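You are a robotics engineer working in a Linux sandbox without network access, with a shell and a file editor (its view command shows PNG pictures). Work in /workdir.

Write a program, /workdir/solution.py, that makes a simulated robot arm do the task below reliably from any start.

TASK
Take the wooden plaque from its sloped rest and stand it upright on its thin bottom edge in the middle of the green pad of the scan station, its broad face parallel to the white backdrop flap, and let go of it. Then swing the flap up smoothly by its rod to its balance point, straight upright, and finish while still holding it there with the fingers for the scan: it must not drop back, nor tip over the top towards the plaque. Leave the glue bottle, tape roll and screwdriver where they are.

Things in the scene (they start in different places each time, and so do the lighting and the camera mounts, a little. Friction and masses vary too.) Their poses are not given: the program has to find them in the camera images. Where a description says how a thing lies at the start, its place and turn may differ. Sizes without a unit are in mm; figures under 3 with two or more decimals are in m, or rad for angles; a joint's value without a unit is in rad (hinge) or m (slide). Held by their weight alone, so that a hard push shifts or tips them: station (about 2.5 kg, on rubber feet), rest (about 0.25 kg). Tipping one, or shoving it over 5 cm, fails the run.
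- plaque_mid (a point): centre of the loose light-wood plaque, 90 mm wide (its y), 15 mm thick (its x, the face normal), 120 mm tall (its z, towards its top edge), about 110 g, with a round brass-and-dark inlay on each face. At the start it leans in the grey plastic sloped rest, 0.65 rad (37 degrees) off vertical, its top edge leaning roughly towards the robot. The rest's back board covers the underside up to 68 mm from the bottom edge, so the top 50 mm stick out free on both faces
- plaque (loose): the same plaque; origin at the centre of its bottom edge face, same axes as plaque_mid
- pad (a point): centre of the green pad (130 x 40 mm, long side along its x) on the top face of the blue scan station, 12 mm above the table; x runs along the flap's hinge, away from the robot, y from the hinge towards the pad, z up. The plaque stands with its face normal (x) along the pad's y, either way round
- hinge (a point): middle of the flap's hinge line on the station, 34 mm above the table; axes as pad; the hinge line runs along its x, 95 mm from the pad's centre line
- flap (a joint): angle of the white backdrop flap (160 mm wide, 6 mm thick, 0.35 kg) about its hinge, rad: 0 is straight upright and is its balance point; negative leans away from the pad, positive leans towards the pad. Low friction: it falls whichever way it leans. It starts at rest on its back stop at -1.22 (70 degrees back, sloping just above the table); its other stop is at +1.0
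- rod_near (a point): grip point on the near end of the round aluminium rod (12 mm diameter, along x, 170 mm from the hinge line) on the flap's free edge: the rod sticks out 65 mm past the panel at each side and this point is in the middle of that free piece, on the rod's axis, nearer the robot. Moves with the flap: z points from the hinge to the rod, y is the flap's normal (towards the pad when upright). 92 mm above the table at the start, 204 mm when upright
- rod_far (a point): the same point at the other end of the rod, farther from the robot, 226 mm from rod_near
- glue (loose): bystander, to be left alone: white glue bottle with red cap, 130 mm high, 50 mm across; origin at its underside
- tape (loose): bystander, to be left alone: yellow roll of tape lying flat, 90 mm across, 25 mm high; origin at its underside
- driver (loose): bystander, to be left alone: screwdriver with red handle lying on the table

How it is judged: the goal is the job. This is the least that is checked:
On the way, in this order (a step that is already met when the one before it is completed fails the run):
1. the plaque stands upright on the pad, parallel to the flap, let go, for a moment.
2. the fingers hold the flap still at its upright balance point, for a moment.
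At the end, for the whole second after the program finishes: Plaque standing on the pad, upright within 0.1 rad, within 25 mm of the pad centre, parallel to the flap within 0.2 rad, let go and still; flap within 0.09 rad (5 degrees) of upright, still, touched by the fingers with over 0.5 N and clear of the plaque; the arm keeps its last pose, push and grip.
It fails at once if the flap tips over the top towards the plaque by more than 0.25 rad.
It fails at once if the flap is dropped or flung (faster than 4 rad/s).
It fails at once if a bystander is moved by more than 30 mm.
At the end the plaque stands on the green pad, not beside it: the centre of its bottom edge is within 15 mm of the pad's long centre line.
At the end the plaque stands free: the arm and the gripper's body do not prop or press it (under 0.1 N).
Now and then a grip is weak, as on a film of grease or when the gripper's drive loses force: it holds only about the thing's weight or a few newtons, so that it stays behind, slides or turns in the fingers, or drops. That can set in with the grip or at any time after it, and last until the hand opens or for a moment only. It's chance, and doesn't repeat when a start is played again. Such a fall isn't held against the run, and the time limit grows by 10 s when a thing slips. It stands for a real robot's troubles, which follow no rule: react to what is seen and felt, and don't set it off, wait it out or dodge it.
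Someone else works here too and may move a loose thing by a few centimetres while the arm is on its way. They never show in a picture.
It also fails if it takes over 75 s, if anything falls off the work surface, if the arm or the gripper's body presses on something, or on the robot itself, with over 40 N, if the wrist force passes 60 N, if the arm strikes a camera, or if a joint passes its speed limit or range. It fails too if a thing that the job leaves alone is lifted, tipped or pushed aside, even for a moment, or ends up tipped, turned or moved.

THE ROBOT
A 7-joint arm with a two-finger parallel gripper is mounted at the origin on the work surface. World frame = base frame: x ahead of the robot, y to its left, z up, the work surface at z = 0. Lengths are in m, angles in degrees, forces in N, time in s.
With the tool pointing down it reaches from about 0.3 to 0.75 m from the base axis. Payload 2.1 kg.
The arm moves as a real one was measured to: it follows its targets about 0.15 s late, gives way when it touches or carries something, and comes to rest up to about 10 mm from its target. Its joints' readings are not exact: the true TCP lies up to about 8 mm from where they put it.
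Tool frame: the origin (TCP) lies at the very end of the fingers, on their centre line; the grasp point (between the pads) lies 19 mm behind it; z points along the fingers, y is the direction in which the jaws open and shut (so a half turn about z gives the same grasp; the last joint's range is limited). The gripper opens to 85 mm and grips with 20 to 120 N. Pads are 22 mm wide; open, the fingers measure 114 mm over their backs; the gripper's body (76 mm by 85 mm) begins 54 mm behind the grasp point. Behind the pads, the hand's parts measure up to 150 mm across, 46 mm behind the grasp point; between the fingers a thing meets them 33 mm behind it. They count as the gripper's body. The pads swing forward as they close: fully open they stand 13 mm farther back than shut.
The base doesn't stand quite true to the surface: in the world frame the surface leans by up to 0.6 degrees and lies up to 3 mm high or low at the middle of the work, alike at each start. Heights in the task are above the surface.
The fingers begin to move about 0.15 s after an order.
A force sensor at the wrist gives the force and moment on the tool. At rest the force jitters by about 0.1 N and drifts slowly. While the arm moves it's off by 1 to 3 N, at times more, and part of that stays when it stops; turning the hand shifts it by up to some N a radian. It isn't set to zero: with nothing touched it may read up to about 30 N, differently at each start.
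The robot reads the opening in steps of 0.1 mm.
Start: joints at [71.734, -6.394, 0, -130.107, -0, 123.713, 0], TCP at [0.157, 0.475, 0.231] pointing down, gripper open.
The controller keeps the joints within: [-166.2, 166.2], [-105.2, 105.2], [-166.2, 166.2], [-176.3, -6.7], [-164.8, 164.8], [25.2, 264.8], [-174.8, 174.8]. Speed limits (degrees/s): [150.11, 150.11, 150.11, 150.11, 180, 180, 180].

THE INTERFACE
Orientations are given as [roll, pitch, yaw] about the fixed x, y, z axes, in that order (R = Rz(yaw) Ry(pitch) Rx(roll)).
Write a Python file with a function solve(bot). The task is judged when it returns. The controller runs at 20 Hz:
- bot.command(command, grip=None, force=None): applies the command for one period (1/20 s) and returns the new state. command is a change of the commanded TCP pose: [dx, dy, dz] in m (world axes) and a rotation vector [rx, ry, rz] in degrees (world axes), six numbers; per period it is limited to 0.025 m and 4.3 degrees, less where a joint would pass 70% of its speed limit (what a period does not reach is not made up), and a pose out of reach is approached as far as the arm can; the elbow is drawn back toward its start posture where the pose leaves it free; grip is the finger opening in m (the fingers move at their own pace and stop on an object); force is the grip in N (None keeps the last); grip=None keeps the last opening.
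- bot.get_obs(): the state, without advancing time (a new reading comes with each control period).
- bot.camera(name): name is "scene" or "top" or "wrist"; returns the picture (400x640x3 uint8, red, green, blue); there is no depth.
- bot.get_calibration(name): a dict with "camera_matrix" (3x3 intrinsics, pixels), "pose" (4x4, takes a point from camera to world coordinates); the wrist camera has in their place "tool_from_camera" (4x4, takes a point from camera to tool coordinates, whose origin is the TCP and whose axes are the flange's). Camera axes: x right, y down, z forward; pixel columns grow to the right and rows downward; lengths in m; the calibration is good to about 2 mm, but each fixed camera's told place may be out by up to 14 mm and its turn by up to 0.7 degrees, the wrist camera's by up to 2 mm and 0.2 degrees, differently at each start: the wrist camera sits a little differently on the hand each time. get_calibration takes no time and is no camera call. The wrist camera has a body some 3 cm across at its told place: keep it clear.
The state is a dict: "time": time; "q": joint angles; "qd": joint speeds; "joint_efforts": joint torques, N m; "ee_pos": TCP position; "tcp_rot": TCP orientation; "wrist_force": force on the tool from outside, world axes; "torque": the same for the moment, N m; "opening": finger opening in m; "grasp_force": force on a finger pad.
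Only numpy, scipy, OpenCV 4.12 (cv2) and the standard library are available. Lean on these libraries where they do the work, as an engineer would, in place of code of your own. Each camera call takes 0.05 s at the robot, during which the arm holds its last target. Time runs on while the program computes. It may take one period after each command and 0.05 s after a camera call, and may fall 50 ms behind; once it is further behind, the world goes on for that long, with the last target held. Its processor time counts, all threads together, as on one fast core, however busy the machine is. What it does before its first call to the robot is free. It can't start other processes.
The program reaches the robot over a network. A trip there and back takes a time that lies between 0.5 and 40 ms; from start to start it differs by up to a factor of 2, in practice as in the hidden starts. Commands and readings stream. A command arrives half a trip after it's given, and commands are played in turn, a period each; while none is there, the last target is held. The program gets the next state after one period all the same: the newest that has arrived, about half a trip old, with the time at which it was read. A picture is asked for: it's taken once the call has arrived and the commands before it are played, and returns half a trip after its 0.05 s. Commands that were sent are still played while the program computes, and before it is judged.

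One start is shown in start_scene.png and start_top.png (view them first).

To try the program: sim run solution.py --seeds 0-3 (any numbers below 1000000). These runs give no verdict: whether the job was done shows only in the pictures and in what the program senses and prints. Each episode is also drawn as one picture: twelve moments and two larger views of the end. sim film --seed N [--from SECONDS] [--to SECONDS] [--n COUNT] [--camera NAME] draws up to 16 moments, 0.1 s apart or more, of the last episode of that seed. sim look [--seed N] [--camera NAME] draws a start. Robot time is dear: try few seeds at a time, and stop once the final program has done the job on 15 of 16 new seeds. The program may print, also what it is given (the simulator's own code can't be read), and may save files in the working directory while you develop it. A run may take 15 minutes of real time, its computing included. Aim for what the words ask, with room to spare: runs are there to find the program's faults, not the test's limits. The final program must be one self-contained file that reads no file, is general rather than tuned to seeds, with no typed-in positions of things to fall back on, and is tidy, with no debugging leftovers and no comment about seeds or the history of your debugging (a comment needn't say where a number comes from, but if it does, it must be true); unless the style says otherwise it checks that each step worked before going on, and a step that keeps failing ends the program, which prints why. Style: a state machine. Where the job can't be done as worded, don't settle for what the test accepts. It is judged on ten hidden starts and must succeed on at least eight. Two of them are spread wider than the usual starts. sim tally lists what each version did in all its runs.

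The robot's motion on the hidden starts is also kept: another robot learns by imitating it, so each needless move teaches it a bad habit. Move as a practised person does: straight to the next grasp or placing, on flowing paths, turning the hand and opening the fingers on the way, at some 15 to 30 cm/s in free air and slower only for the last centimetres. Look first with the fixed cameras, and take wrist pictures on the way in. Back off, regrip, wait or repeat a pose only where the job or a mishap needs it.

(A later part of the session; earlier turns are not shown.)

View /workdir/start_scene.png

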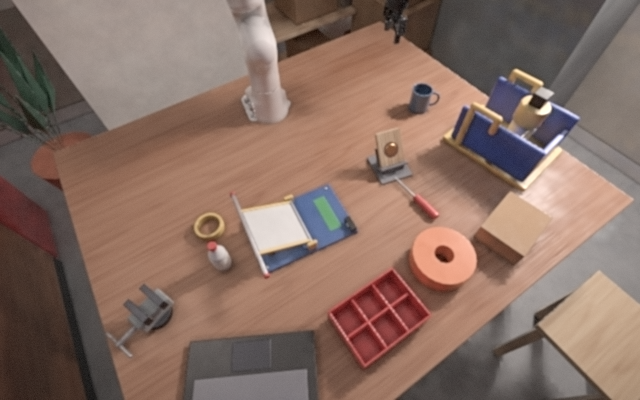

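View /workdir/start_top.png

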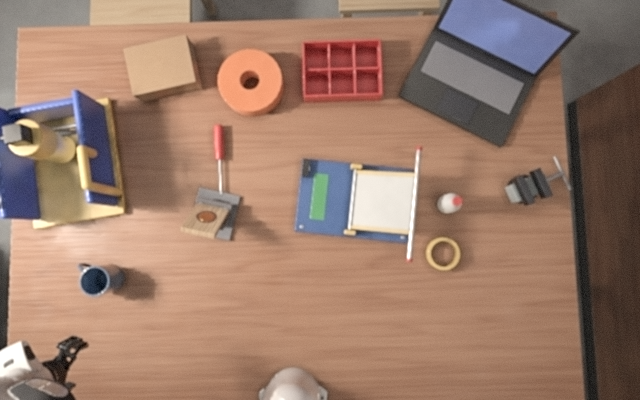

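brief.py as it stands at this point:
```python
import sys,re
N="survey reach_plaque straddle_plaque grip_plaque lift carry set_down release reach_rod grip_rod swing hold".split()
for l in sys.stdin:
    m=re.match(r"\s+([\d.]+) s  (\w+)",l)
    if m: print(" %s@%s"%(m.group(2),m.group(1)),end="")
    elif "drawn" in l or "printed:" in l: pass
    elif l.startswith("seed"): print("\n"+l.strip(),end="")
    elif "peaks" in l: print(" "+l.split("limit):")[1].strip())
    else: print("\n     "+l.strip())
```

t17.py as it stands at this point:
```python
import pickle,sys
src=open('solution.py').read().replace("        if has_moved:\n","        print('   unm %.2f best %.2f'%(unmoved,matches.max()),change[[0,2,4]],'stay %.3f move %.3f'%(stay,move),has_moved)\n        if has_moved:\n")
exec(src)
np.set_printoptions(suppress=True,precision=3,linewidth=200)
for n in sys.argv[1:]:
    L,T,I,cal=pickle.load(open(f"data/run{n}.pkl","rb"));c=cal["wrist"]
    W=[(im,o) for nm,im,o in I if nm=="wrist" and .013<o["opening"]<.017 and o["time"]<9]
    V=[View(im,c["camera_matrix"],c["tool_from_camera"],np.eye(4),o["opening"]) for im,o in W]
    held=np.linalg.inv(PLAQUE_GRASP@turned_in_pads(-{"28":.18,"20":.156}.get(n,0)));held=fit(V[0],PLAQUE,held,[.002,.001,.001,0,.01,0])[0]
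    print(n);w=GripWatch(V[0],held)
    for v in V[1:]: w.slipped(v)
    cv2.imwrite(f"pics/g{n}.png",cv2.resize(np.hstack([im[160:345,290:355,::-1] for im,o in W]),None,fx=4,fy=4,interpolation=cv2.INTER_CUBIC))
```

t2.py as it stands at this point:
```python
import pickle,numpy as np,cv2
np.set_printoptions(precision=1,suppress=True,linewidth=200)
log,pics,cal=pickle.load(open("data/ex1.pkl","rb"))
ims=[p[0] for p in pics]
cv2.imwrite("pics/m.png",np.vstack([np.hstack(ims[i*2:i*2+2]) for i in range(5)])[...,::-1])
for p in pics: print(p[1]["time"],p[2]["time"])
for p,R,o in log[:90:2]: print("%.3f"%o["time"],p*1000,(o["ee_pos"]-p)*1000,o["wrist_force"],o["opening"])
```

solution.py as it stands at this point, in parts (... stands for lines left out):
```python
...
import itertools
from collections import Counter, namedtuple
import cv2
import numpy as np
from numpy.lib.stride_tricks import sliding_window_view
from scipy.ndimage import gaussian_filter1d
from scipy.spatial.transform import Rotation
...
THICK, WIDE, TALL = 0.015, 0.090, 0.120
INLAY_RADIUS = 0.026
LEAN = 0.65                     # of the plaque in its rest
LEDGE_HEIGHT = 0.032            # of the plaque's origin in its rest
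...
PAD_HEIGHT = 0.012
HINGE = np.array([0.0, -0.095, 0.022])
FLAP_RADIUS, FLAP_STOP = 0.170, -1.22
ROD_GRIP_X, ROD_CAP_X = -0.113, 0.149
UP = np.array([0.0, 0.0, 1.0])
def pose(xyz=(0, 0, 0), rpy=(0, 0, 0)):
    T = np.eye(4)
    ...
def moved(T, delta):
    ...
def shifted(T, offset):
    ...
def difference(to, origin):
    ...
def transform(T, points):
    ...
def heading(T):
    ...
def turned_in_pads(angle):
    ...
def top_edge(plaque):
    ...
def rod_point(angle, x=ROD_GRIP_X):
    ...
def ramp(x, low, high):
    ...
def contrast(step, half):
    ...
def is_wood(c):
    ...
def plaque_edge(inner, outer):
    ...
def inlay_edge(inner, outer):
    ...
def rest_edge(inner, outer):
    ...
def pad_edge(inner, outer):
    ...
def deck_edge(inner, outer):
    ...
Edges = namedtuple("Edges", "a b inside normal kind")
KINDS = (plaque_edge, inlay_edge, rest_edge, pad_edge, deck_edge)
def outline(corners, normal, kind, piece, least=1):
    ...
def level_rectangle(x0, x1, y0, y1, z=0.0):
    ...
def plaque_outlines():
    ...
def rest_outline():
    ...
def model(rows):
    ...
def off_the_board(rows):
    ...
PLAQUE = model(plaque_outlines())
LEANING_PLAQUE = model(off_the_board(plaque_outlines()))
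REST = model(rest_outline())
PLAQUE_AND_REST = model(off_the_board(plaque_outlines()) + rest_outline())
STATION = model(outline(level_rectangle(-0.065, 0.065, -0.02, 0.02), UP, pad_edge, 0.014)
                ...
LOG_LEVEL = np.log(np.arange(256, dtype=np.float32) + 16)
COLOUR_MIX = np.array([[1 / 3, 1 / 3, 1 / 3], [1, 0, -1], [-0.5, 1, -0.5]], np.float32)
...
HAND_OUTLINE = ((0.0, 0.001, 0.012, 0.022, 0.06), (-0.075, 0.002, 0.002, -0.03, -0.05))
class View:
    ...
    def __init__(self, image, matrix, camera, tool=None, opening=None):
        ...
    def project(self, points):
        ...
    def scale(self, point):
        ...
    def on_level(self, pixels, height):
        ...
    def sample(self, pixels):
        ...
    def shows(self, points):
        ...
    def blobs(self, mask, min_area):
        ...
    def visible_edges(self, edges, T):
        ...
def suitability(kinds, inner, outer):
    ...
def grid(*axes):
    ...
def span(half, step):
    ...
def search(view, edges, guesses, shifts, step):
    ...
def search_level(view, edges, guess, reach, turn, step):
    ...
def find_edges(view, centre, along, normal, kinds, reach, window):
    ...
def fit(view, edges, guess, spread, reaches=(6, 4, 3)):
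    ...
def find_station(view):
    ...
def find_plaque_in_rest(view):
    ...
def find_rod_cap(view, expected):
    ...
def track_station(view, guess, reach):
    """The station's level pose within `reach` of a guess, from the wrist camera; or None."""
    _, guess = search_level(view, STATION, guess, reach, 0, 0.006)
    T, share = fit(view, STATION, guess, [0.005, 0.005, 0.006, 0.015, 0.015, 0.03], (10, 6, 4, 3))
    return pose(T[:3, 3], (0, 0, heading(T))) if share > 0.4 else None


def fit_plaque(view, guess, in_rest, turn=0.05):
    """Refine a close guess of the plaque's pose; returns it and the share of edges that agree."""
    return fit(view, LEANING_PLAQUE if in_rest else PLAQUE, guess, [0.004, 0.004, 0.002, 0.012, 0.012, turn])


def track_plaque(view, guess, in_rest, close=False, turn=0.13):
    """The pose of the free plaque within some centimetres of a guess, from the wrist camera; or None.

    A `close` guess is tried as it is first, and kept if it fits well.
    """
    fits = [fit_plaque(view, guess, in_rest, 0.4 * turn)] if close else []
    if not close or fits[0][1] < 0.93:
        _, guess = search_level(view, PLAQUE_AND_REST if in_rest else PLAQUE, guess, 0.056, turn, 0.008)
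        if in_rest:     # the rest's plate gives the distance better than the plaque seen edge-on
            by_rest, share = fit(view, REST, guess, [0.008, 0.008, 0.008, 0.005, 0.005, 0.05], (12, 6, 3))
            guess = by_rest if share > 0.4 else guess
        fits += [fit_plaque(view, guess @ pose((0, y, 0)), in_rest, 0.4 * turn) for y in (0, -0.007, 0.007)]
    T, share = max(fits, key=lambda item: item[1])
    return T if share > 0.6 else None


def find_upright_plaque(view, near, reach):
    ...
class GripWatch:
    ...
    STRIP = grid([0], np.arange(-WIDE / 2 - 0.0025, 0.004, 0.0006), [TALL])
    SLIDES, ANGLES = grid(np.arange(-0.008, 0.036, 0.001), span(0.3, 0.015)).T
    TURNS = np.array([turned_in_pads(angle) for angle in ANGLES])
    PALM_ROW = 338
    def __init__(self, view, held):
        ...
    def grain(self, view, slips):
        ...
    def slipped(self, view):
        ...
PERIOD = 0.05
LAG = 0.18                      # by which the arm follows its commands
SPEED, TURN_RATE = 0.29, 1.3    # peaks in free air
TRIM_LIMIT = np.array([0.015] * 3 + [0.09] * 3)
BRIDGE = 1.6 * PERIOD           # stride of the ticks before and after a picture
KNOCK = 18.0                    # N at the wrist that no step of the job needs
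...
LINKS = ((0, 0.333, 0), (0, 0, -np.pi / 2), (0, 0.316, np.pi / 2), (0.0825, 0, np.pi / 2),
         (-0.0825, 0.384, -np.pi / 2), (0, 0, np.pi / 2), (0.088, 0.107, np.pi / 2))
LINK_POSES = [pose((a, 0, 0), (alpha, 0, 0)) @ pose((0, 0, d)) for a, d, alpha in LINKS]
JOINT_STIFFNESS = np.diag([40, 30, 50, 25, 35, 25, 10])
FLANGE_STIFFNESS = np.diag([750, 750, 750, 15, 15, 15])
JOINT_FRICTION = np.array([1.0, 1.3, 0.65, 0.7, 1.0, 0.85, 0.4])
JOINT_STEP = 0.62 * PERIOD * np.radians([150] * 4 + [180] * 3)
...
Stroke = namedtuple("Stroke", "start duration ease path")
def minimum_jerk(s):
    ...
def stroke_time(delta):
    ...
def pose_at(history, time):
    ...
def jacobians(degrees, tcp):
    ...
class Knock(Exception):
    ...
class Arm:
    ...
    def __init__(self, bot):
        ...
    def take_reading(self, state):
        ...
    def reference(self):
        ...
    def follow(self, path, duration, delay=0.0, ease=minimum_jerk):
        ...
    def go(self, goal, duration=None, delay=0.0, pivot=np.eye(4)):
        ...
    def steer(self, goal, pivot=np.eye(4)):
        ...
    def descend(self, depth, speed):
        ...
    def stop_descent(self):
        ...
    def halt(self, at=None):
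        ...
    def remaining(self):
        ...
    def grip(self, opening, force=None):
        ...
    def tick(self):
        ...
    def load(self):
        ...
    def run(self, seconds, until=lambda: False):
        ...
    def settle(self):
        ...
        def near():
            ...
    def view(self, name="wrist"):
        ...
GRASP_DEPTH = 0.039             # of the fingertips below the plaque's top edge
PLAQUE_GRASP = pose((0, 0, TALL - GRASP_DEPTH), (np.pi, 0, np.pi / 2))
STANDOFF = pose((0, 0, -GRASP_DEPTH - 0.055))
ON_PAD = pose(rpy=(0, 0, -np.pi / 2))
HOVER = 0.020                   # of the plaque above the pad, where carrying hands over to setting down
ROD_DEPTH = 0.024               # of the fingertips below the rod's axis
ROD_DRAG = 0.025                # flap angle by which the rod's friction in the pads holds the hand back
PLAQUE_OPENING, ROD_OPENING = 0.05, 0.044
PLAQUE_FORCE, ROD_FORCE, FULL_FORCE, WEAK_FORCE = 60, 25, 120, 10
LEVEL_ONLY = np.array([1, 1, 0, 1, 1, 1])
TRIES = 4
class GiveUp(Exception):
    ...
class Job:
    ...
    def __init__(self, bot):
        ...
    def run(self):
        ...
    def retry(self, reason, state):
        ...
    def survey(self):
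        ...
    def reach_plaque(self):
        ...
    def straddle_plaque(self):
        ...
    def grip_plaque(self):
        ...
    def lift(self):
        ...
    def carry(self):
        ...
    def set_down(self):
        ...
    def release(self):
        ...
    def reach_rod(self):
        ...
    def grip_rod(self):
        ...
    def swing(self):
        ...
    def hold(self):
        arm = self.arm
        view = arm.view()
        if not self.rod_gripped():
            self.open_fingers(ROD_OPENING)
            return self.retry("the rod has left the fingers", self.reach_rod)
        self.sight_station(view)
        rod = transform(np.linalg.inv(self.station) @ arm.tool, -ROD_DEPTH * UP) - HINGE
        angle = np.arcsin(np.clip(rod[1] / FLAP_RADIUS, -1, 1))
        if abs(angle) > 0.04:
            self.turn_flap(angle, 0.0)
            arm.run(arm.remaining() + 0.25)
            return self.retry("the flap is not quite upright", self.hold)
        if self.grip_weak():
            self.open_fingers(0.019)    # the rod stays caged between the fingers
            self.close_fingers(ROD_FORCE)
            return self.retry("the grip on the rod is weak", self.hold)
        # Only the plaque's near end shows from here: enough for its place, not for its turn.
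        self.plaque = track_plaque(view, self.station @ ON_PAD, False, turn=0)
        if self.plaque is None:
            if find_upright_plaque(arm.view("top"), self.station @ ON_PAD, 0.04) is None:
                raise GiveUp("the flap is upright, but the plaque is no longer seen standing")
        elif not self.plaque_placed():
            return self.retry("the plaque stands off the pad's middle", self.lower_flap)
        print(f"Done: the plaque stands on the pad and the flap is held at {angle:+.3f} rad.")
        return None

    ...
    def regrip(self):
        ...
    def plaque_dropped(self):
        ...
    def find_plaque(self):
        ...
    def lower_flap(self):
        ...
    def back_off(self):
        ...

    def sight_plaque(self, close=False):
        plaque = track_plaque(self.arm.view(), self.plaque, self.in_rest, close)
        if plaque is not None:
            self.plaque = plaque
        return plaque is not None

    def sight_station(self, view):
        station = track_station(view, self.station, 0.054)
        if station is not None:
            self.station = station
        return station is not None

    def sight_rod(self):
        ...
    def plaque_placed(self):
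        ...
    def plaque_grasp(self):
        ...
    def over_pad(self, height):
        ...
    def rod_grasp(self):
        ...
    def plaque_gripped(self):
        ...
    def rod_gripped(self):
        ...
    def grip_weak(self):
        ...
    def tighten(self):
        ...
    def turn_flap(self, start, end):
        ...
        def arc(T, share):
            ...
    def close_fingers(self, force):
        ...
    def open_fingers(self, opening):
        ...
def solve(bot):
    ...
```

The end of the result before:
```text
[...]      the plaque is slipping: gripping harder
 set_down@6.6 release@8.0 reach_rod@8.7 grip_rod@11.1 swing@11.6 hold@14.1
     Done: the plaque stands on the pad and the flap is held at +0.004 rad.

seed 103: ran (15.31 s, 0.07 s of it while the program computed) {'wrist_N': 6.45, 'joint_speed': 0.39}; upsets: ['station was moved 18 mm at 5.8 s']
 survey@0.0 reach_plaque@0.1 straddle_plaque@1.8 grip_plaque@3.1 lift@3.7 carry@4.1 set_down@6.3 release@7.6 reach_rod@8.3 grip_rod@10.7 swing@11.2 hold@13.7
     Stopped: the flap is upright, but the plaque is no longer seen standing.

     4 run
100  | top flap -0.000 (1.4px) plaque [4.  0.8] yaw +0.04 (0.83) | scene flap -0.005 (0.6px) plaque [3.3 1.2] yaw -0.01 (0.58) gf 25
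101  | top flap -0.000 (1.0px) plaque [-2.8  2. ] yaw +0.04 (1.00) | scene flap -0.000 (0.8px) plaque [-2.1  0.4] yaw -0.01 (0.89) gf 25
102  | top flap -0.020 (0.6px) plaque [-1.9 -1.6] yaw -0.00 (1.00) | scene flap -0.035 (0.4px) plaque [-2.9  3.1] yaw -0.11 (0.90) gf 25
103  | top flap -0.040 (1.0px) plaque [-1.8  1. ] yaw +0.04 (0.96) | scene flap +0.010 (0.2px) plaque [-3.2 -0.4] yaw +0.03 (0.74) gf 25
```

```bash
cd /workdir && python3 t17.py 102; cat > t18.py <<'E'
import pickle,sys
exec(open('solution.py').read())
np.set_printoptions(suppress=True,precision=3,linewidth=200)
ims=[]
for n in sys.argv[1:]:
    L,T,I,cal=pickle.load(open(f"data/run{n}.pkl","rb"));c=cal["wrist"];S=[x[4] for x in L if x[0]=="station"][-1]
    nm,im,o=[x for x in I[:-3] if x[0]=="wrist"][-1];tool=pose(o["ee_pos"],np.radians(o["tcp_rot"]))
    v=View(im,c["camera_matrix"],tool@c["tool_from_camera"],tool,o["opening"])
    g=S@ON_PAD;sc,g2=search_level(v,PLAQUE,g,.056,0,.008);f=fit_plaque(v,g2,False,0);f0=fit_plaque(v,g,False,0)
    print(n,len(v.visible_edges(PLAQUE,g)[0]),"search %.2f"%sc,(np.linalg.inv(S)@g2)[:2,3],"share %.2f"%f[1],"direct %.2f"%f0[1],(np.linalg.inv(S)@f0[0])[:2,3],end=" ")
    for nm,im2,o in I[-3:-1]:
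        vt=View(im2,cal[nm]["camera_matrix"],cal[nm]["pose"]);print(nm,find_upright_plaque(vt,g,.04) is not None,find_upright_plaque(vt,pose([*g[:2,3],PAD_HEIGHT],(0,0,heading(g))),.04) is not None,end=" ")
    print(S[2,3].round(3))
    im=im[...,::-1].copy();a,b,_,_=v.visible_edges(PLAQUE,g)
    for p,q in zip(v.project(a),v.project(b)): cv2.line(im,tuple(p.astype(int)),tuple(q.astype(int)),(0,0,255))
    ims.append(im)
cv2.imwrite("pics/m.png",np.vstack([np.hstack(ims[:2]),np.hstack(ims[2:4])]))
E
python3 t18.py 103 100 101 102 `seq 12 31`
```

View /workdir/pics/m.png

View /workdir/pics/g102.png

```text
102
   unm 0.98 best 0.98 [0. 0. 0.] stay 0.649 move 0.649 False
   unm 0.93 best 0.93 [0. 0. 0.] stay 0.620 move 0.620 False
   unm -0.38 best 0.79 [0.    0.006 0.   ] stay 0.679 move 0.775 True
   unm 0.79 best 0.82 [ 0.002 -0.     0.015] stay 0.809 move 0.812 False
   unm 0.95 best 0.95 [ 0.002 -0.001  0.015] stay 0.815 move 0.804 False
103 14 search 0.00 [0.038 0.034] share 0.00 direct 0.79 [-0.001  0.003] top False True scene False False 0.019
100 14 search 0.73 [0.009 0.002] share 0.83 direct 0.83 [0.005 0.001] top True True scene True True 0.019
101 14 search 0.70 [0. 0.] share 0.62 direct 0.62 [-0.001  0.002] top True True scene True True 0.02
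102 14 search 0.75 [0. 0.] share 0.71 direct 0.71 [-0.001 -0.001] top True True scene True True 0.017
12 14 search 0.74 [-0.004 -0.001] share 0.75 direct 0.88 [-0.004  0.001] top True True scene True True 0.02
13 14 search 0.64 [0.003 0.005] share 0.79 direct 0.60 [-0.002  0.002] top True True scene True True 0.02
14 14 search 0.00 [0.018 0.013] share 0.00 direct 0.86 [-0.     0.001] top True True scene False False 0.018
15 14 search 0.00 [ 0.017 -0.004] share 0.00 direct 0.21 [-0.001  0.001] top True True scene True True 0.019
16 14 search 0.00 [0.045 0.036] share 0.00 direct 0.92 [0.004 0.003] top False False scene True True 0.019
17 14 search 0.75 [0. 0.] share 1.00 direct 1.00 [-0.001  0.002] top True True scene True True 0.02
18 14 search 0.70 [0.004 0.001] share 0.77 direct 0.69 [ 0.001 -0.001] top True True scene True True 0.02
19 14 search 0.76 [-0.004 -0.001] share 0.81 direct 0.88 [-0.004  0.   ] top True True scene True True 0.02
20 14 search 0.72 [ 0.004 -0.   ] share 0.93 direct 0.93 [0.    0.001] top True True scene True True 0.02
21 14 search 0.79 [ 0. -0.] share 1.00 direct 1.00 [-0.     0.001] top True True scene True True 0.02
22 14 search 0.72 [-0.004  0.   ] share 1.00 direct 1.00 [-0.002  0.002] top True True scene True True 0.017
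23 14 search 0.76 [-0.005  0.003] share 1.00 direct 0.88 [-0.005  0.003] top False True scene True True 0.022
24 14 search 0.74 [ 0.004 -0.004] share 0.86 direct 0.79 [ 0.    -0.004] top True True scene True True 0.018
25 14 search 0.77 [0. 0.] share 0.86 direct 0.86 [-0.    -0.001] top True True scene True True 0.018
26 16 search 0.80 [ 0.016 -0.001] share 0.78 direct 0.25 [-0.002  0.002] top True True scene True True 0.019
27 14 search 0.75 [0.004 0.004] share 1.00 direct 1.00 [0.    0.004] top True True scene True True 0.019
28 14 search 0.83 [-0.004 -0.001] share 1.00 direct 1.00 [-0.003  0.001] top True True scene True True 0.018
29 14 search 0.77 [-0.004 -0.001] share 0.94 direct 0.94 [-0.002  0.002] top False True scene True True 0.021
30 14 search 0.69 [ 0.004 -0.   ] share 0.64 direct 0.64 [-0.    -0.001] top True True scene False True 0.016
31 13 search 0.77 [0.004 0.004] share 0.85 direct 0.92 [0.    0.002] top True True scene False True 0.02
```

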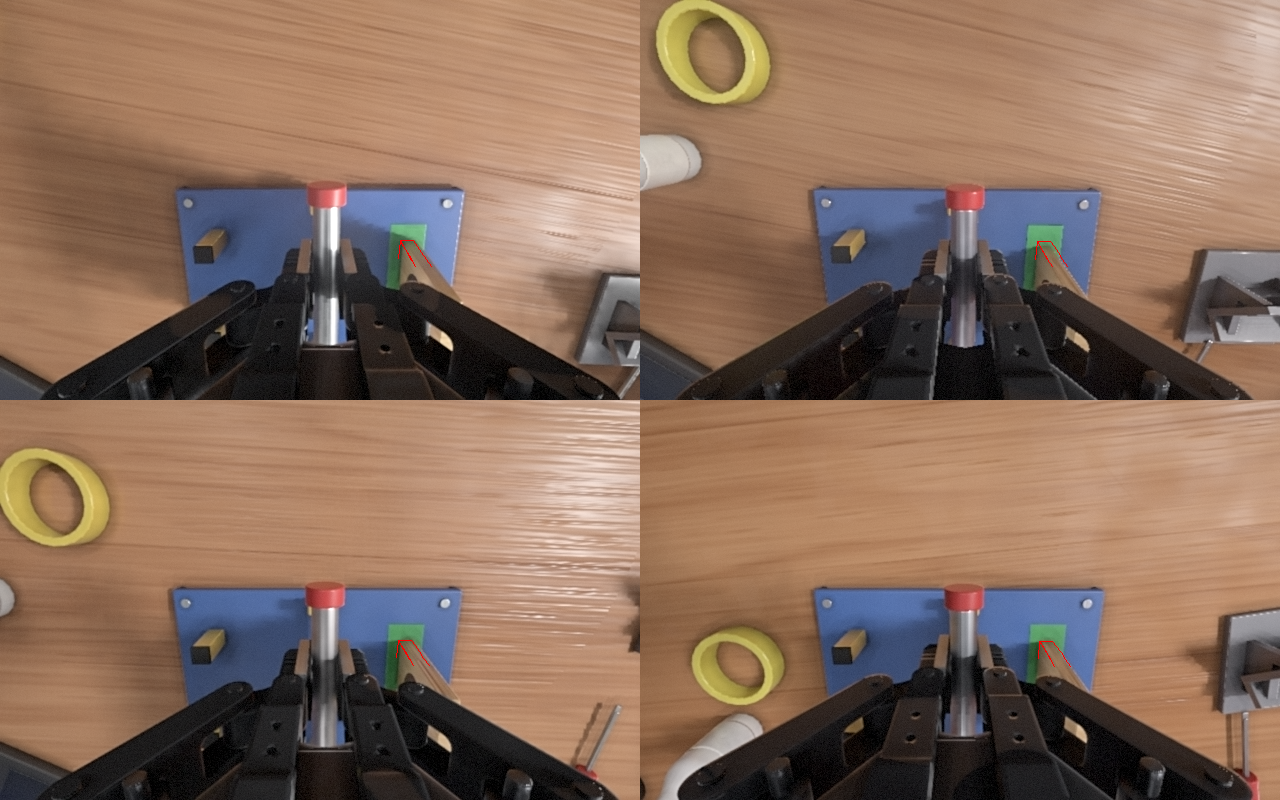

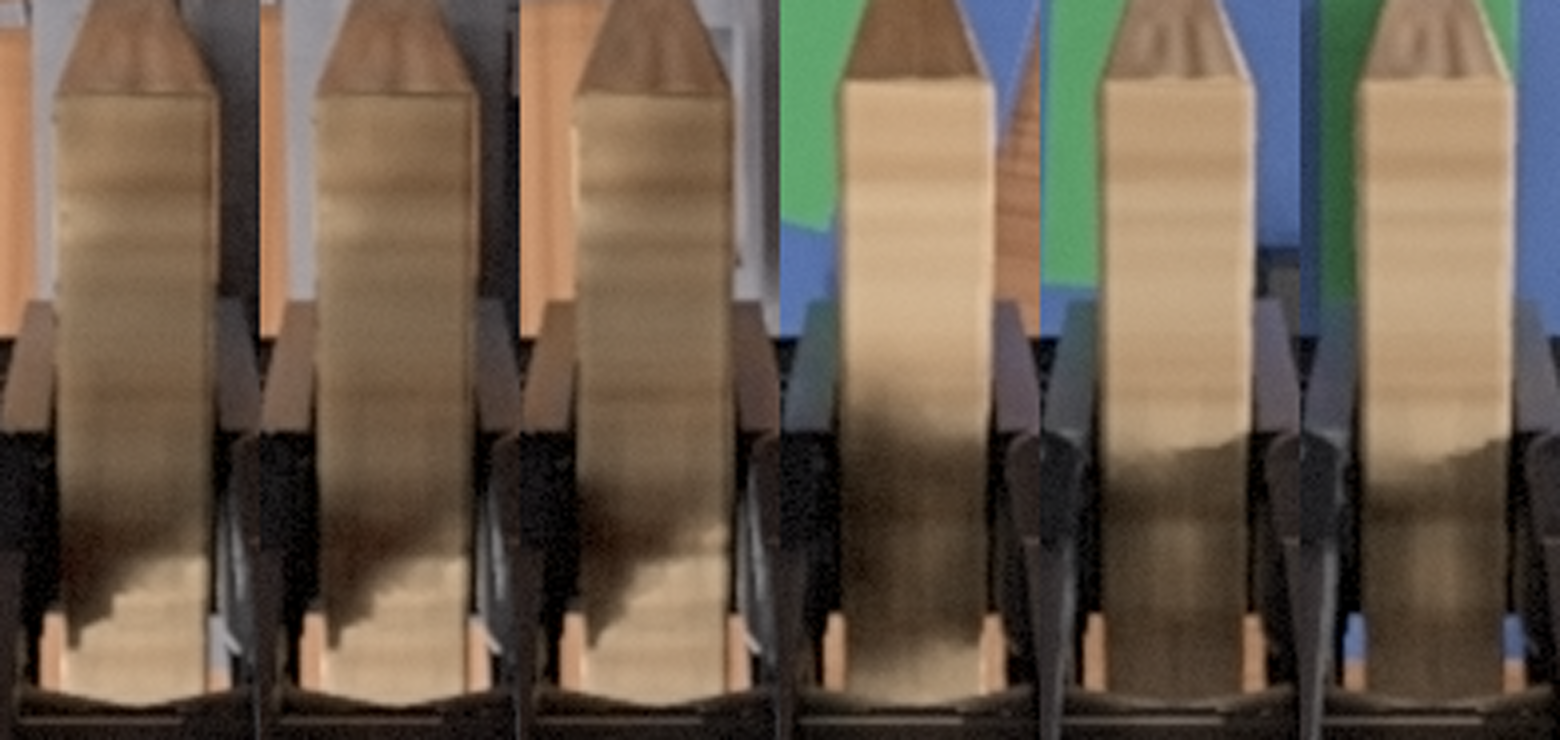

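```bash
cd /workdir && python3 - <<'E'
s=open('solution.py').read()
a=s.index("        # Only the plaque's near end");b=s.index('''            return self.retry("the plaque stands off the pad's middle", self.lower_flap)''')
s=s[:a]+'''        if not self.sight_plaque_by_flap(view):
            raise GiveUp("the flap is upright, but the plaque is no longer seen standing")
        if not self.plaque_placed():
'''+s[b:]
s=s.replace('''    def sight_station(self, view):''','''    def sight_plaque_by_flap(self, view):
        """From the raised rod only the plaque's near end shows; in doubt, ask the fixed cameras."""
        self.plaque, share = fit_plaque(view, self.station @ ON_PAD, False, turn=0)
        if share > 0.55:
            return True
        for name in ("top", "scene"):
            view = self.arm.view(name)
            station = track_station(view, shifted(self.station, (PAD_HEIGHT - self.station[2, 3]) * UP), 0.03)
            plaque = None if station is None else find_upright_plaque(view, station @ ON_PAD, 0.04)
            if plaque is not None:
                self.plaque = self.station @ np.linalg.inv(station) @ plaque
                return True
        return False

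    def sight_station(self, view):''')
s=s.replace("def track_plaque(view, guess, in_rest, close=False, turn=0.13):","def track_plaque(view, guess, in_rest, close):").replace("in_rest, 0.4 * turn)","in_rest)").replace("guess, 0.056, turn, 0.008)","guess, 0.056, 0.13, 0.008)")
s=s.replace("of a guess, from the wrist camera; or None.\"\"\"\n    _, guess = search_level(view, STATION","of a guess; or None.\"\"\"\n    _, guess = search_level(view, STATION")
open('solution.py','w').write(s)
E
grep -n "track_plaque\|def track_station" -A1 solution.py; awk 'length>110{print FILENAME":"NR}' solution.py
cat > t19.py <<'E'
import pickle,sys
exec(open('solution.py').read().replace("if share > 0.55:","if share > 2:"))
np.set_printoptions(suppress=True,precision=3,linewidth=200)
for n in sys.argv[1:]:
    L,T,I,cal=pickle.load(open(f"data/run{n}.pkl","rb"));S=[x[4] for x in L if x[0]=="station"][-1]
    class A:
        def view(s,nm): print(nm,end=" ");return View([x for x in I if x[0]==nm][-1][1],cal[nm]["camera_matrix"],cal[nm]["pose"])
    j=Job.__new__(Job);j.arm=A();j.station=S
    print(n,end=" ");ok=j.sight_plaque_by_flap(j.arm.view("top"));print(ok,j.plaque_placed(),difference(np.linalg.inv(S)@j.plaque,ON_PAD))
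E
python3 t19.py 100 101 102 103 `seq 12 31`
```

```text
381:def track_station(view, guess, reach):
382-    """The station's level pose within `reach` of a guess; or None."""
--
393:def track_plaque(view, guess, in_rest, close):
394-    """The pose of the free plaque within some centimetres of a guess, from the wrist camera; or None.
--
965:        plaque = track_plaque(self.arm.view(), self.plaque, self.in_rest, close)
966-        if plaque is not None:
100 top top True True [ 0.004  0.001  0.001 -0.001  0.     0.016]
101 top top True True [-0.003  0.002  0.001 -0.001  0.001  0.037]
102 top top True True [-0.002 -0.002  0.001 -0.001  0.    -0.003]
103 top top True True [-0.002  0.003  0.002  0.009  0.001  0.003]
12 top top True True [-0.009 -0.     0.001 -0.001  0.     0.014]
13 top top True True [-0.002  0.001  0.002 -0.001  0.     0.059]
14 top top True True [-0.004 -0.002 -0.    -0.     0.     0.007]
15 top top True True [ 0.008 -0.003  0.002 -0.001  0.01   0.098]
16 top top True True [0.001 0.001 0.002 0.001 0.001 0.031]
17 top top True True [-0.003 -0.     0.002 -0.001 -0.     0.032]
18 top top True True [ 0.005 -0.001  0.002 -0.001  0.002  0.013]
19 top top True True [-0.006 -0.003  0.    -0.001  0.002  0.015]
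20 top top True True [ 0.    -0.    -0.    -0.001  0.     0.022]
21 top top True True [-0.002 -0.001  0.001 -0.     0.001  0.001]
22 top top True True [-0.006 -0.001  0.002 -0.001 -0.001 -0.002]
23 top top scene True True [-0.003  0.001  0.001 -0.018 -0.007 -0.017]
24 top top True True [ 0.    -0.005 -0.001 -0.001  0.    -0.006]
25 top top True True [ 0.003 -0.002  0.002 -0.001  0.001  0.005]
26 top top True True [ 0.016 -0.002 -0.001  0.     0.001  0.009]
27 top top True True [-0.001  0.003  0.002 -0.002  0.001 -0.   ]
28 top top True True [-0.005 -0.002  0.002 -0.001  0.     0.027]
29 top top True False [-0.002 -0.004  0.001 -0.002  0.001  0.178]
30 top top True True [ 0.    -0.002 -0.    -0.     0.002  0.028]
31 top top True True [ 0.001  0.003  0.002  0.002  0.002 -0.007]
```

```bash
cd /workdir && sim run solution.py --seeds 200-203 | tee r1.txt | python3 brief.py; grep drawn r1.txt
```

```text

seed 200: ran (15.02 s) {'wrist_N': 7.9, 'joint_speed': 0.4}
 survey@0.0 reach_plaque@0.1 straddle_plaque@1.6 grip_plaque@2.9 lift@3.5 carry@3.9 set_down@6.3 release@7.5 reach_rod@8.3 grip_rod@10.7 swing@11.2 hold@13.7
     Done: the plaque stands on the pad and the flap is held at -0.004 rad.

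seed 201: ran (14.71 s, 0.07 s of it while the program computed) {'wrist_N': 7.09, 'joint_speed': 0.46}
 survey@0.0 reach_plaque@0.1 straddle_plaque@1.5 grip_plaque@2.8 lift@3.4 carry@3.8
     the plaque is slipping: gripping harder
 set_down@6.1 release@7.2 reach_rod@8.0 grip_rod@10.4 swing@10.8 hold@13.3
     Done: the plaque stands on the pad and the flap is held at -0.003 rad.

seed 202: ran (15.39 s) {'wrist_N': 7.76, 'joint_speed': 0.52}
 survey@0.0 reach_plaque@0.1 straddle_plaque@1.8 grip_plaque@3.2 lift@3.7 carry@4.2 set_down@6.6 release@7.9 reach_rod@8.7 grip_rod@11.1 swing@11.5 hold@14.0
     Done: the plaque stands on the pad and the flap is held at +0.009 rad.

seed 203: ran (15.82 s) {'wrist_N': 6.71, 'joint_speed': 0.44}; upsets: ['station was moved 23 mm at 6.1 s']
 survey@0.0 reach_plaque@0.1 straddle_plaque@1.4 grip_plaque@2.7 lift@3.3 carry@3.7 set_down@6.1
     the pad is not where it was
 carry@6.7 set_down@6.9 release@8.3 reach_rod@9.1 grip_rod@11.5 swing@11.9 hold@14.4
     Done: the plaque stands on the pad and the flap is held at +0.009 rad.

     4 run
seed 200 drawn, picture: /workdir/pics/film_71_200.png
seed 201 drawn, picture: /workdir/pics/film_71_201.png
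seed 202 drawn, picture: /workdir/pics/film_71_202.png
seed 203 drawn, picture: /workdir/pics/film_71_203.png
```

View /workdir/pics/film_71_201.png

```bash
cd /workdir && sim run solution.py --seeds 204-207 | tee r2.txt | python3 brief.py; grep drawn r2.txt
```

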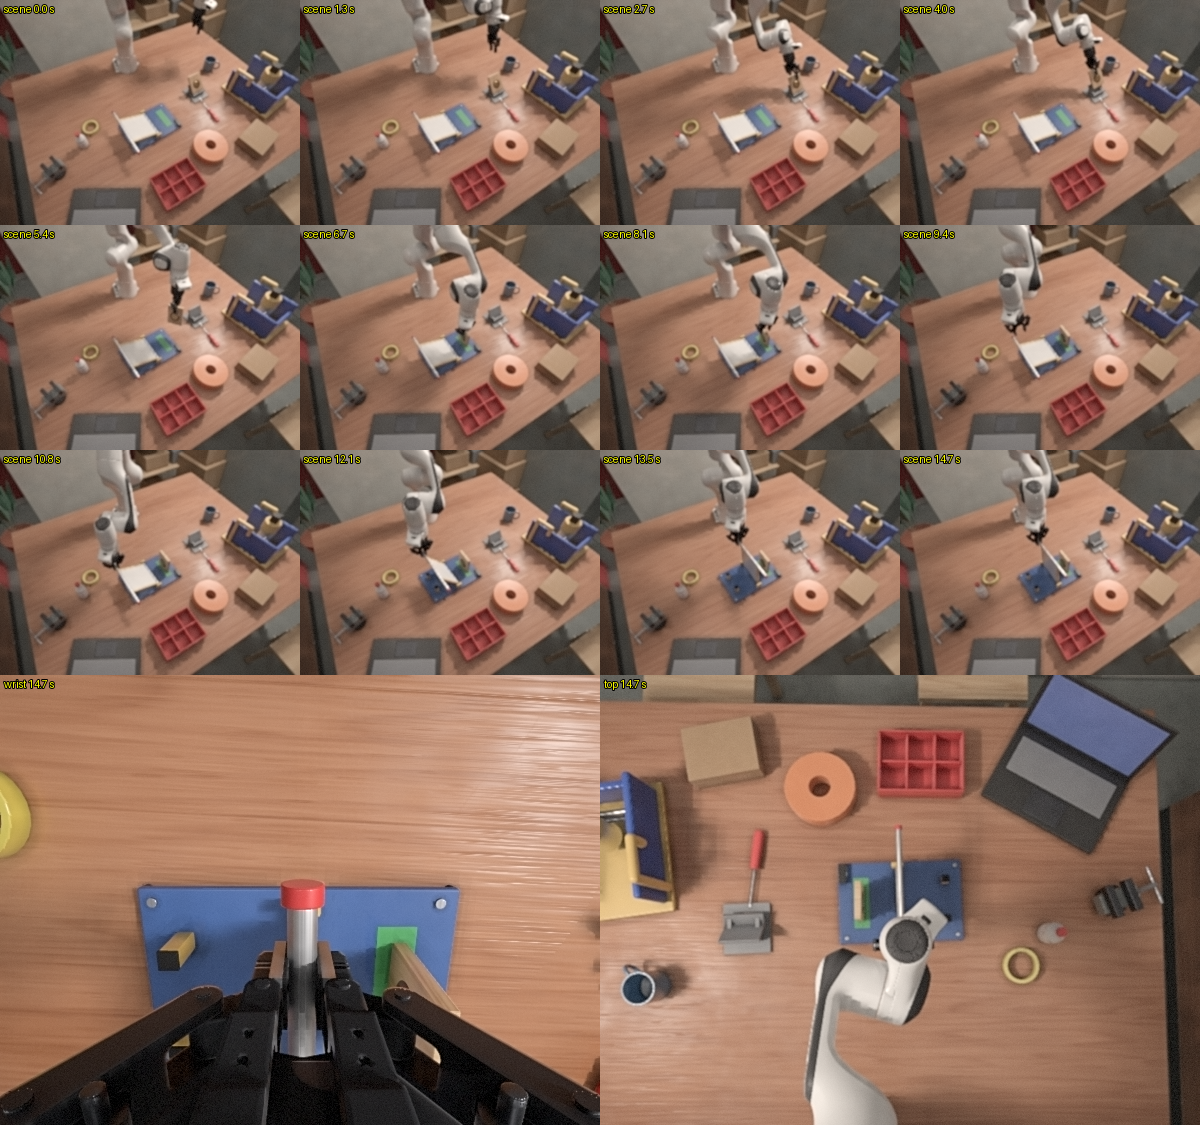

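```text

seed 204: ran (15.37 s, 0.06 s of it while the program computed) {'wrist_N': 8.67, 'joint_speed': 0.37}
 survey@0.0 reach_plaque@0.1 straddle_plaque@1.8 grip_plaque@3.1 lift@3.7 carry@4.1 set_down@6.4 release@7.9 reach_rod@8.7 grip_rod@11.1 swing@11.5 hold@14.0
     Done: the plaque stands on the pad and the flap is held at +0.003 rad.

seed 205: ran (15.05 s) {'wrist_N': 8.26, 'joint_speed': 0.38}; upsets: ['station was moved 21 mm at 5.7 s']
 survey@0.0 reach_plaque@0.1 straddle_plaque@1.5 grip_plaque@2.8 lift@3.4 carry@3.8 set_down@6.3 release@7.6 reach_rod@8.4 grip_rod@10.7 swing@11.2 hold@13.7
     Done: the plaque stands on the pad and the flap is held at -0.003 rad.

seed 206: ran (16.48 s, 0.12 s of it while the program computed) {'wrist_N': 9.83, 'joint_speed': 0.46}; upsets: ['station was moved 22 mm at 6.7 s']
 survey@0.0 reach_plaque@0.1 straddle_plaque@1.6 grip_plaque@3.0 lift@3.5 carry@4.0 set_down@6.7
     the pad is not where it was
 carry@7.3 set_down@7.5 release@9.0 reach_rod@9.8 grip_rod@12.2 swing@12.6 hold@15.1
     Done: the plaque stands on the pad and the flap is held at +0.013 rad.

seed 207: ran (14.69 s, 0.06 s of it while the program computed) {'wrist_N': 8.96, 'joint_speed': 0.42}; upsets: ['station was moved 16 mm at 5.2 s']
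 survey@0.0 reach_plaque@0.1 straddle_plaque@1.5 grip_plaque@2.9 lift@3.4 carry@3.9 set_down@5.9 release@7.2 reach_rod@8.0 grip_rod@10.4 swing@10.8 hold@13.3
     Done: the plaque stands on the pad and the flap is held at -0.002 rad.

     4 run
seed 204 drawn, picture: /workdir/pics/film_75_204.png
seed 205 drawn, picture: /workdir/pics/film_75_205.png
seed 206 drawn, picture: /workdir/pics/film_75_206.png
seed 207 drawn, picture: /workdir/pics/film_75_207.png
```

```bash
cd /workdir && sim run solution.py --seeds 208-211 | tee r3.txt | python3 brief.py; sim run solution.py --seeds 212-215 | tee r4.txt | python3 brief.py; python3 - <<'E'
import cv2,glob,numpy as np
ims=[]
for n in range(200,216):
    im=cv2.imread(sorted(glob.glob(f"pics/film_*_{n}.png"))[-1]);w=im[830:1080,120:490];t=im[760:1010,720:1120]
    ims.append(cv2.putText(np.hstack([w,t]),str(n),(5,22),0,.8,(255,255,255),2))
for k in (0,1): cv2.imwrite(f"pics/end{k}.png",np.vstack([np.hstack(ims[8*k+i:8*k+i+2]) for i in range(0,8,2)]))
E
sim tally | tail -4
```

View /workdir/pics/end0.png

View /workdir/pics/end1.png

```text

seed 208: ran (15.68 s, 0.06 s of it while the program computed) {'wrist_N': 6.34, 'joint_speed': 0.44}
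 survey@0.0 reach_plaque@0.1 straddle_plaque@1.9 grip_plaque@3.2 lift@3.8 carry@4.2 set_down@6.8 release@8.2 reach_rod@9.0 grip_rod@11.4 swing@11.8 hold@14.3
     Done: the plaque stands on the pad and the flap is held at -0.001 rad.

seed 209: ran (15.65 s, 0.17 s of it while the program computed) {'wrist_N': 9.31, 'joint_speed': 0.43}
 survey@0.0 reach_plaque@0.1 straddle_plaque@1.7 grip_plaque@3.0 lift@3.6 carry@4.0 set_down@6.8 release@8.2 reach_rod@8.9 grip_rod@11.3 swing@11.8 hold@14.3
     Done: the plaque stands on the pad and the flap is held at +0.008 rad.

seed 210: ran (14.56 s) {'wrist_N': 9.78, 'joint_speed': 0.52}; upsets: ['station was moved 23 mm at 4.9 s']
 survey@0.0 reach_plaque@0.1 straddle_plaque@0.8 grip_plaque@2.1 lift@2.7 carry@3.1 set_down@5.6 release@7.0 reach_rod@7.8 grip_rod@10.2 swing@10.7 hold@13.2
     Done: the plaque stands on the pad and the flap is held at +0.003 rad.

seed 211: ran (14.97 s) {'wrist_N': 8.18, 'joint_speed': 0.46}; upsets: ['station was moved 22 mm at 5.5 s']
 survey@0.0 reach_plaque@0.1 straddle_plaque@1.1 grip_plaque@2.5 lift@3.0 carry@3.4 set_down@6.0 release@7.5 reach_rod@8.3 grip_rod@10.6 swing@11.1 hold@13.6
     Done: the plaque stands on the pad and the flap is held at -0.005 rad.

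     4 run

seed 212: ran (15.42 s, 0.16 s of it while the program computed) {'wrist_N': 7.57, 'joint_speed': 0.45}
 survey@0.0 reach_plaque@0.1 straddle_plaque@1.7 grip_plaque@3.0 lift@3.6 carry@4.0 set_down@6.2 release@8.0 reach_rod@8.7 grip_rod@11.1 swing@11.6 hold@14.1
     Done: the plaque stands on the pad and the flap is held at +0.004 rad.

seed 213: ran (14.3 s, 0.07 s of it while the program computed) {'wrist_N': 8.44, 'joint_speed': 0.39}
 survey@0.0 reach_plaque@0.1 straddle_plaque@1.1 grip_plaque@2.4 lift@3.0 carry@3.4 set_down@5.4 release@6.8 reach_rod@7.6 grip_rod@10.0 swing@10.4 hold@12.9
     Done: the plaque stands on the pad and the flap is held at -0.001 rad.

seed 214: ran (14.75 s, 0.11 s of it while the program computed) {'wrist_N': 5.97, 'joint_speed': 0.39}; upsets: ['station was moved 24 mm at 5.2 s']
 survey@0.0 reach_plaque@0.1 straddle_plaque@1.2 grip_plaque@2.6 lift@3.1 carry@3.5 set_down@6.0 release@7.3 reach_rod@8.1 grip_rod@10.4 swing@10.9 hold@13.4
     Done: the plaque stands on the pad and the flap is held at +0.001 rad.

seed 215: ran (15.25 s, 0.12 s of it while the program computed) {'wrist_N': 6.52, 'joint_speed': 0.41}; upsets: ['station was moved 25 mm at 5.9 s']
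 survey@0.0 reach_plaque@0.1 straddle_plaque@2.0 grip_plaque@3.3 lift@3.9 carry@4.3 set_down@6.4 release@7.8 reach_rod@8.6 grip_rod@10.9 swing@11.4 hold@13.9
     Done: the plaque stands on the pad and the flap is held at +0.006 rad.

     4 run
version 19, devinj.py: 1 runs, on seeds 31; peak wrist force 9 N, highest fall 0 mm, largest shift of a thing to be left alone 2 mm
version 20, devrun.py: 2 runs, on seeds 20,28; peak wrist force 9 N, highest fall 1 mm, largest shift of a thing to be left alone 0 mm
version 21, devrun.py: 4 runs, on seeds 100-103; peak wrist force 7 N, highest fall 0 mm, largest shift of a thing to be left alone 1 mm
version 22, solution.py as it stands: 16 runs, on seeds 200-215; peak wrist force 10 N, highest fall 0 mm, largest shift of a thing to be left alone 1 mm
```

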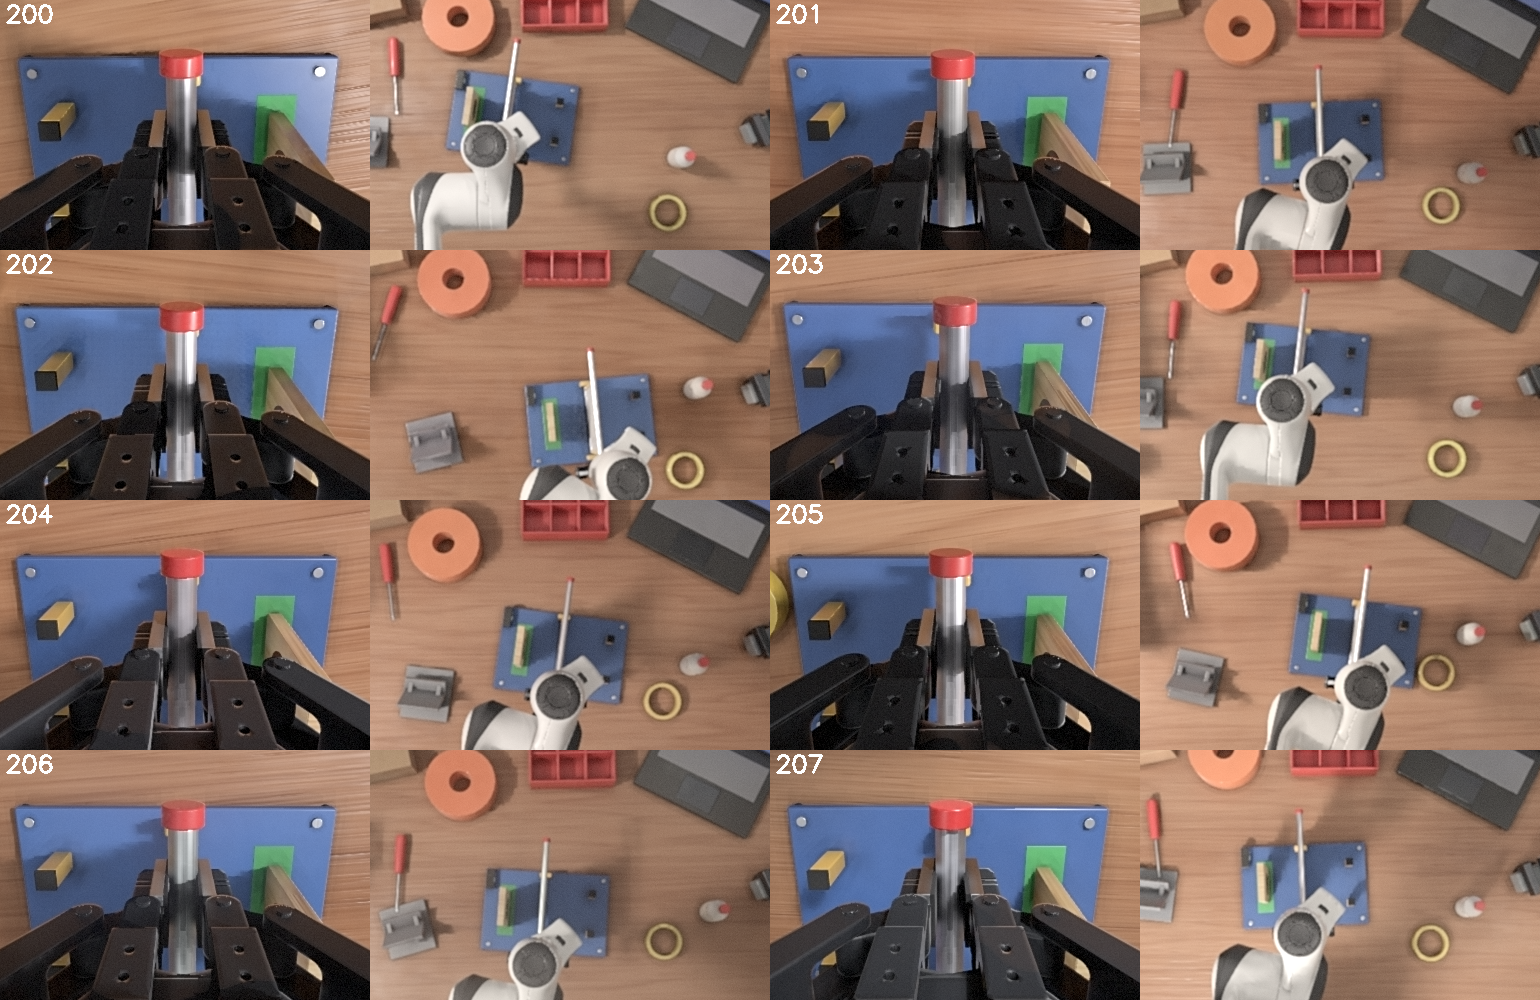

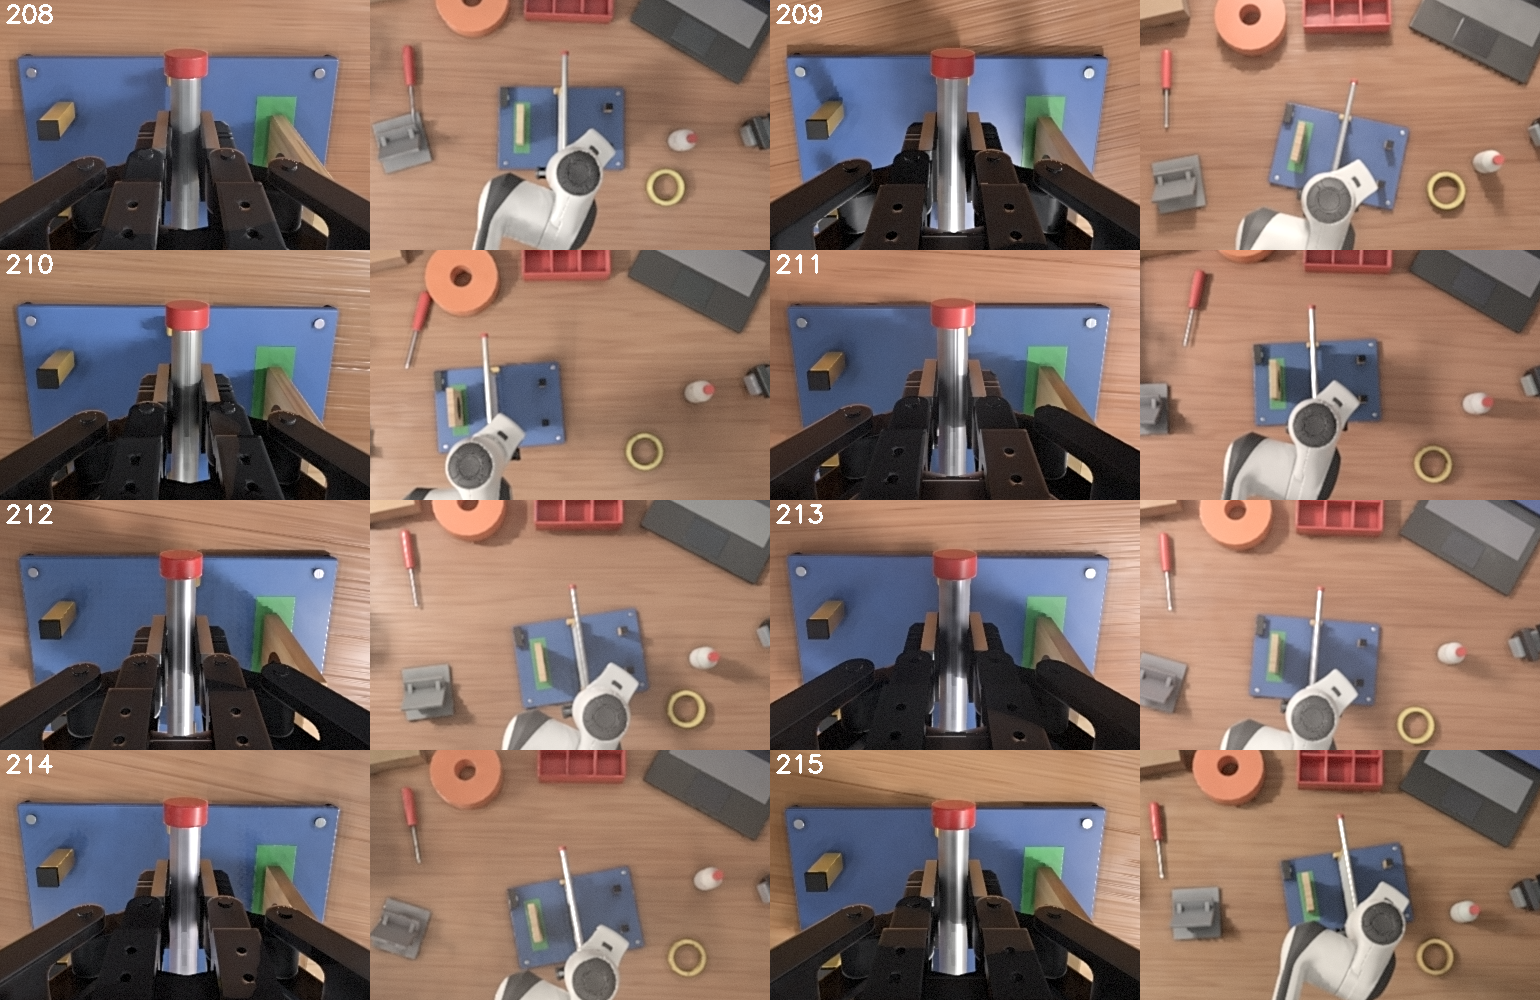

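```bash
cd /workdir && python3 - <<'E'
import re,ast
s=open('solution.py').read();t=ast.parse(s)
names={n.name for n in ast.walk(t) if isinstance(n,(ast.FunctionDef,ast.ClassDef))}|set(re.findall(r"\b[A-Z_]{3,}\b",s))
print("used once:",[n for n in names if len(re.findall(r"\b%s\b"%n,s))<2], len(s.splitlines()))
E
grep -n -i "seed\|open(\|LOG(\|debug\|pickle" solution.py; sim tally | tail -1
```

```text
used once: ['INTER_LINEAR', 'LUT', 'BORDER_REPLICATE', 'MORPH_OPEN', 'TCP'] 1076
180:LOG_LEVEL = np.log(np.arange(256, dtype=np.float32) + 16)
version 22, solution.py as it stands: 16 runs, on seeds 200-215; peak wrist force 10 N, highest fall 0 mm, largest shift of a thing to be left alone 1 mm
```

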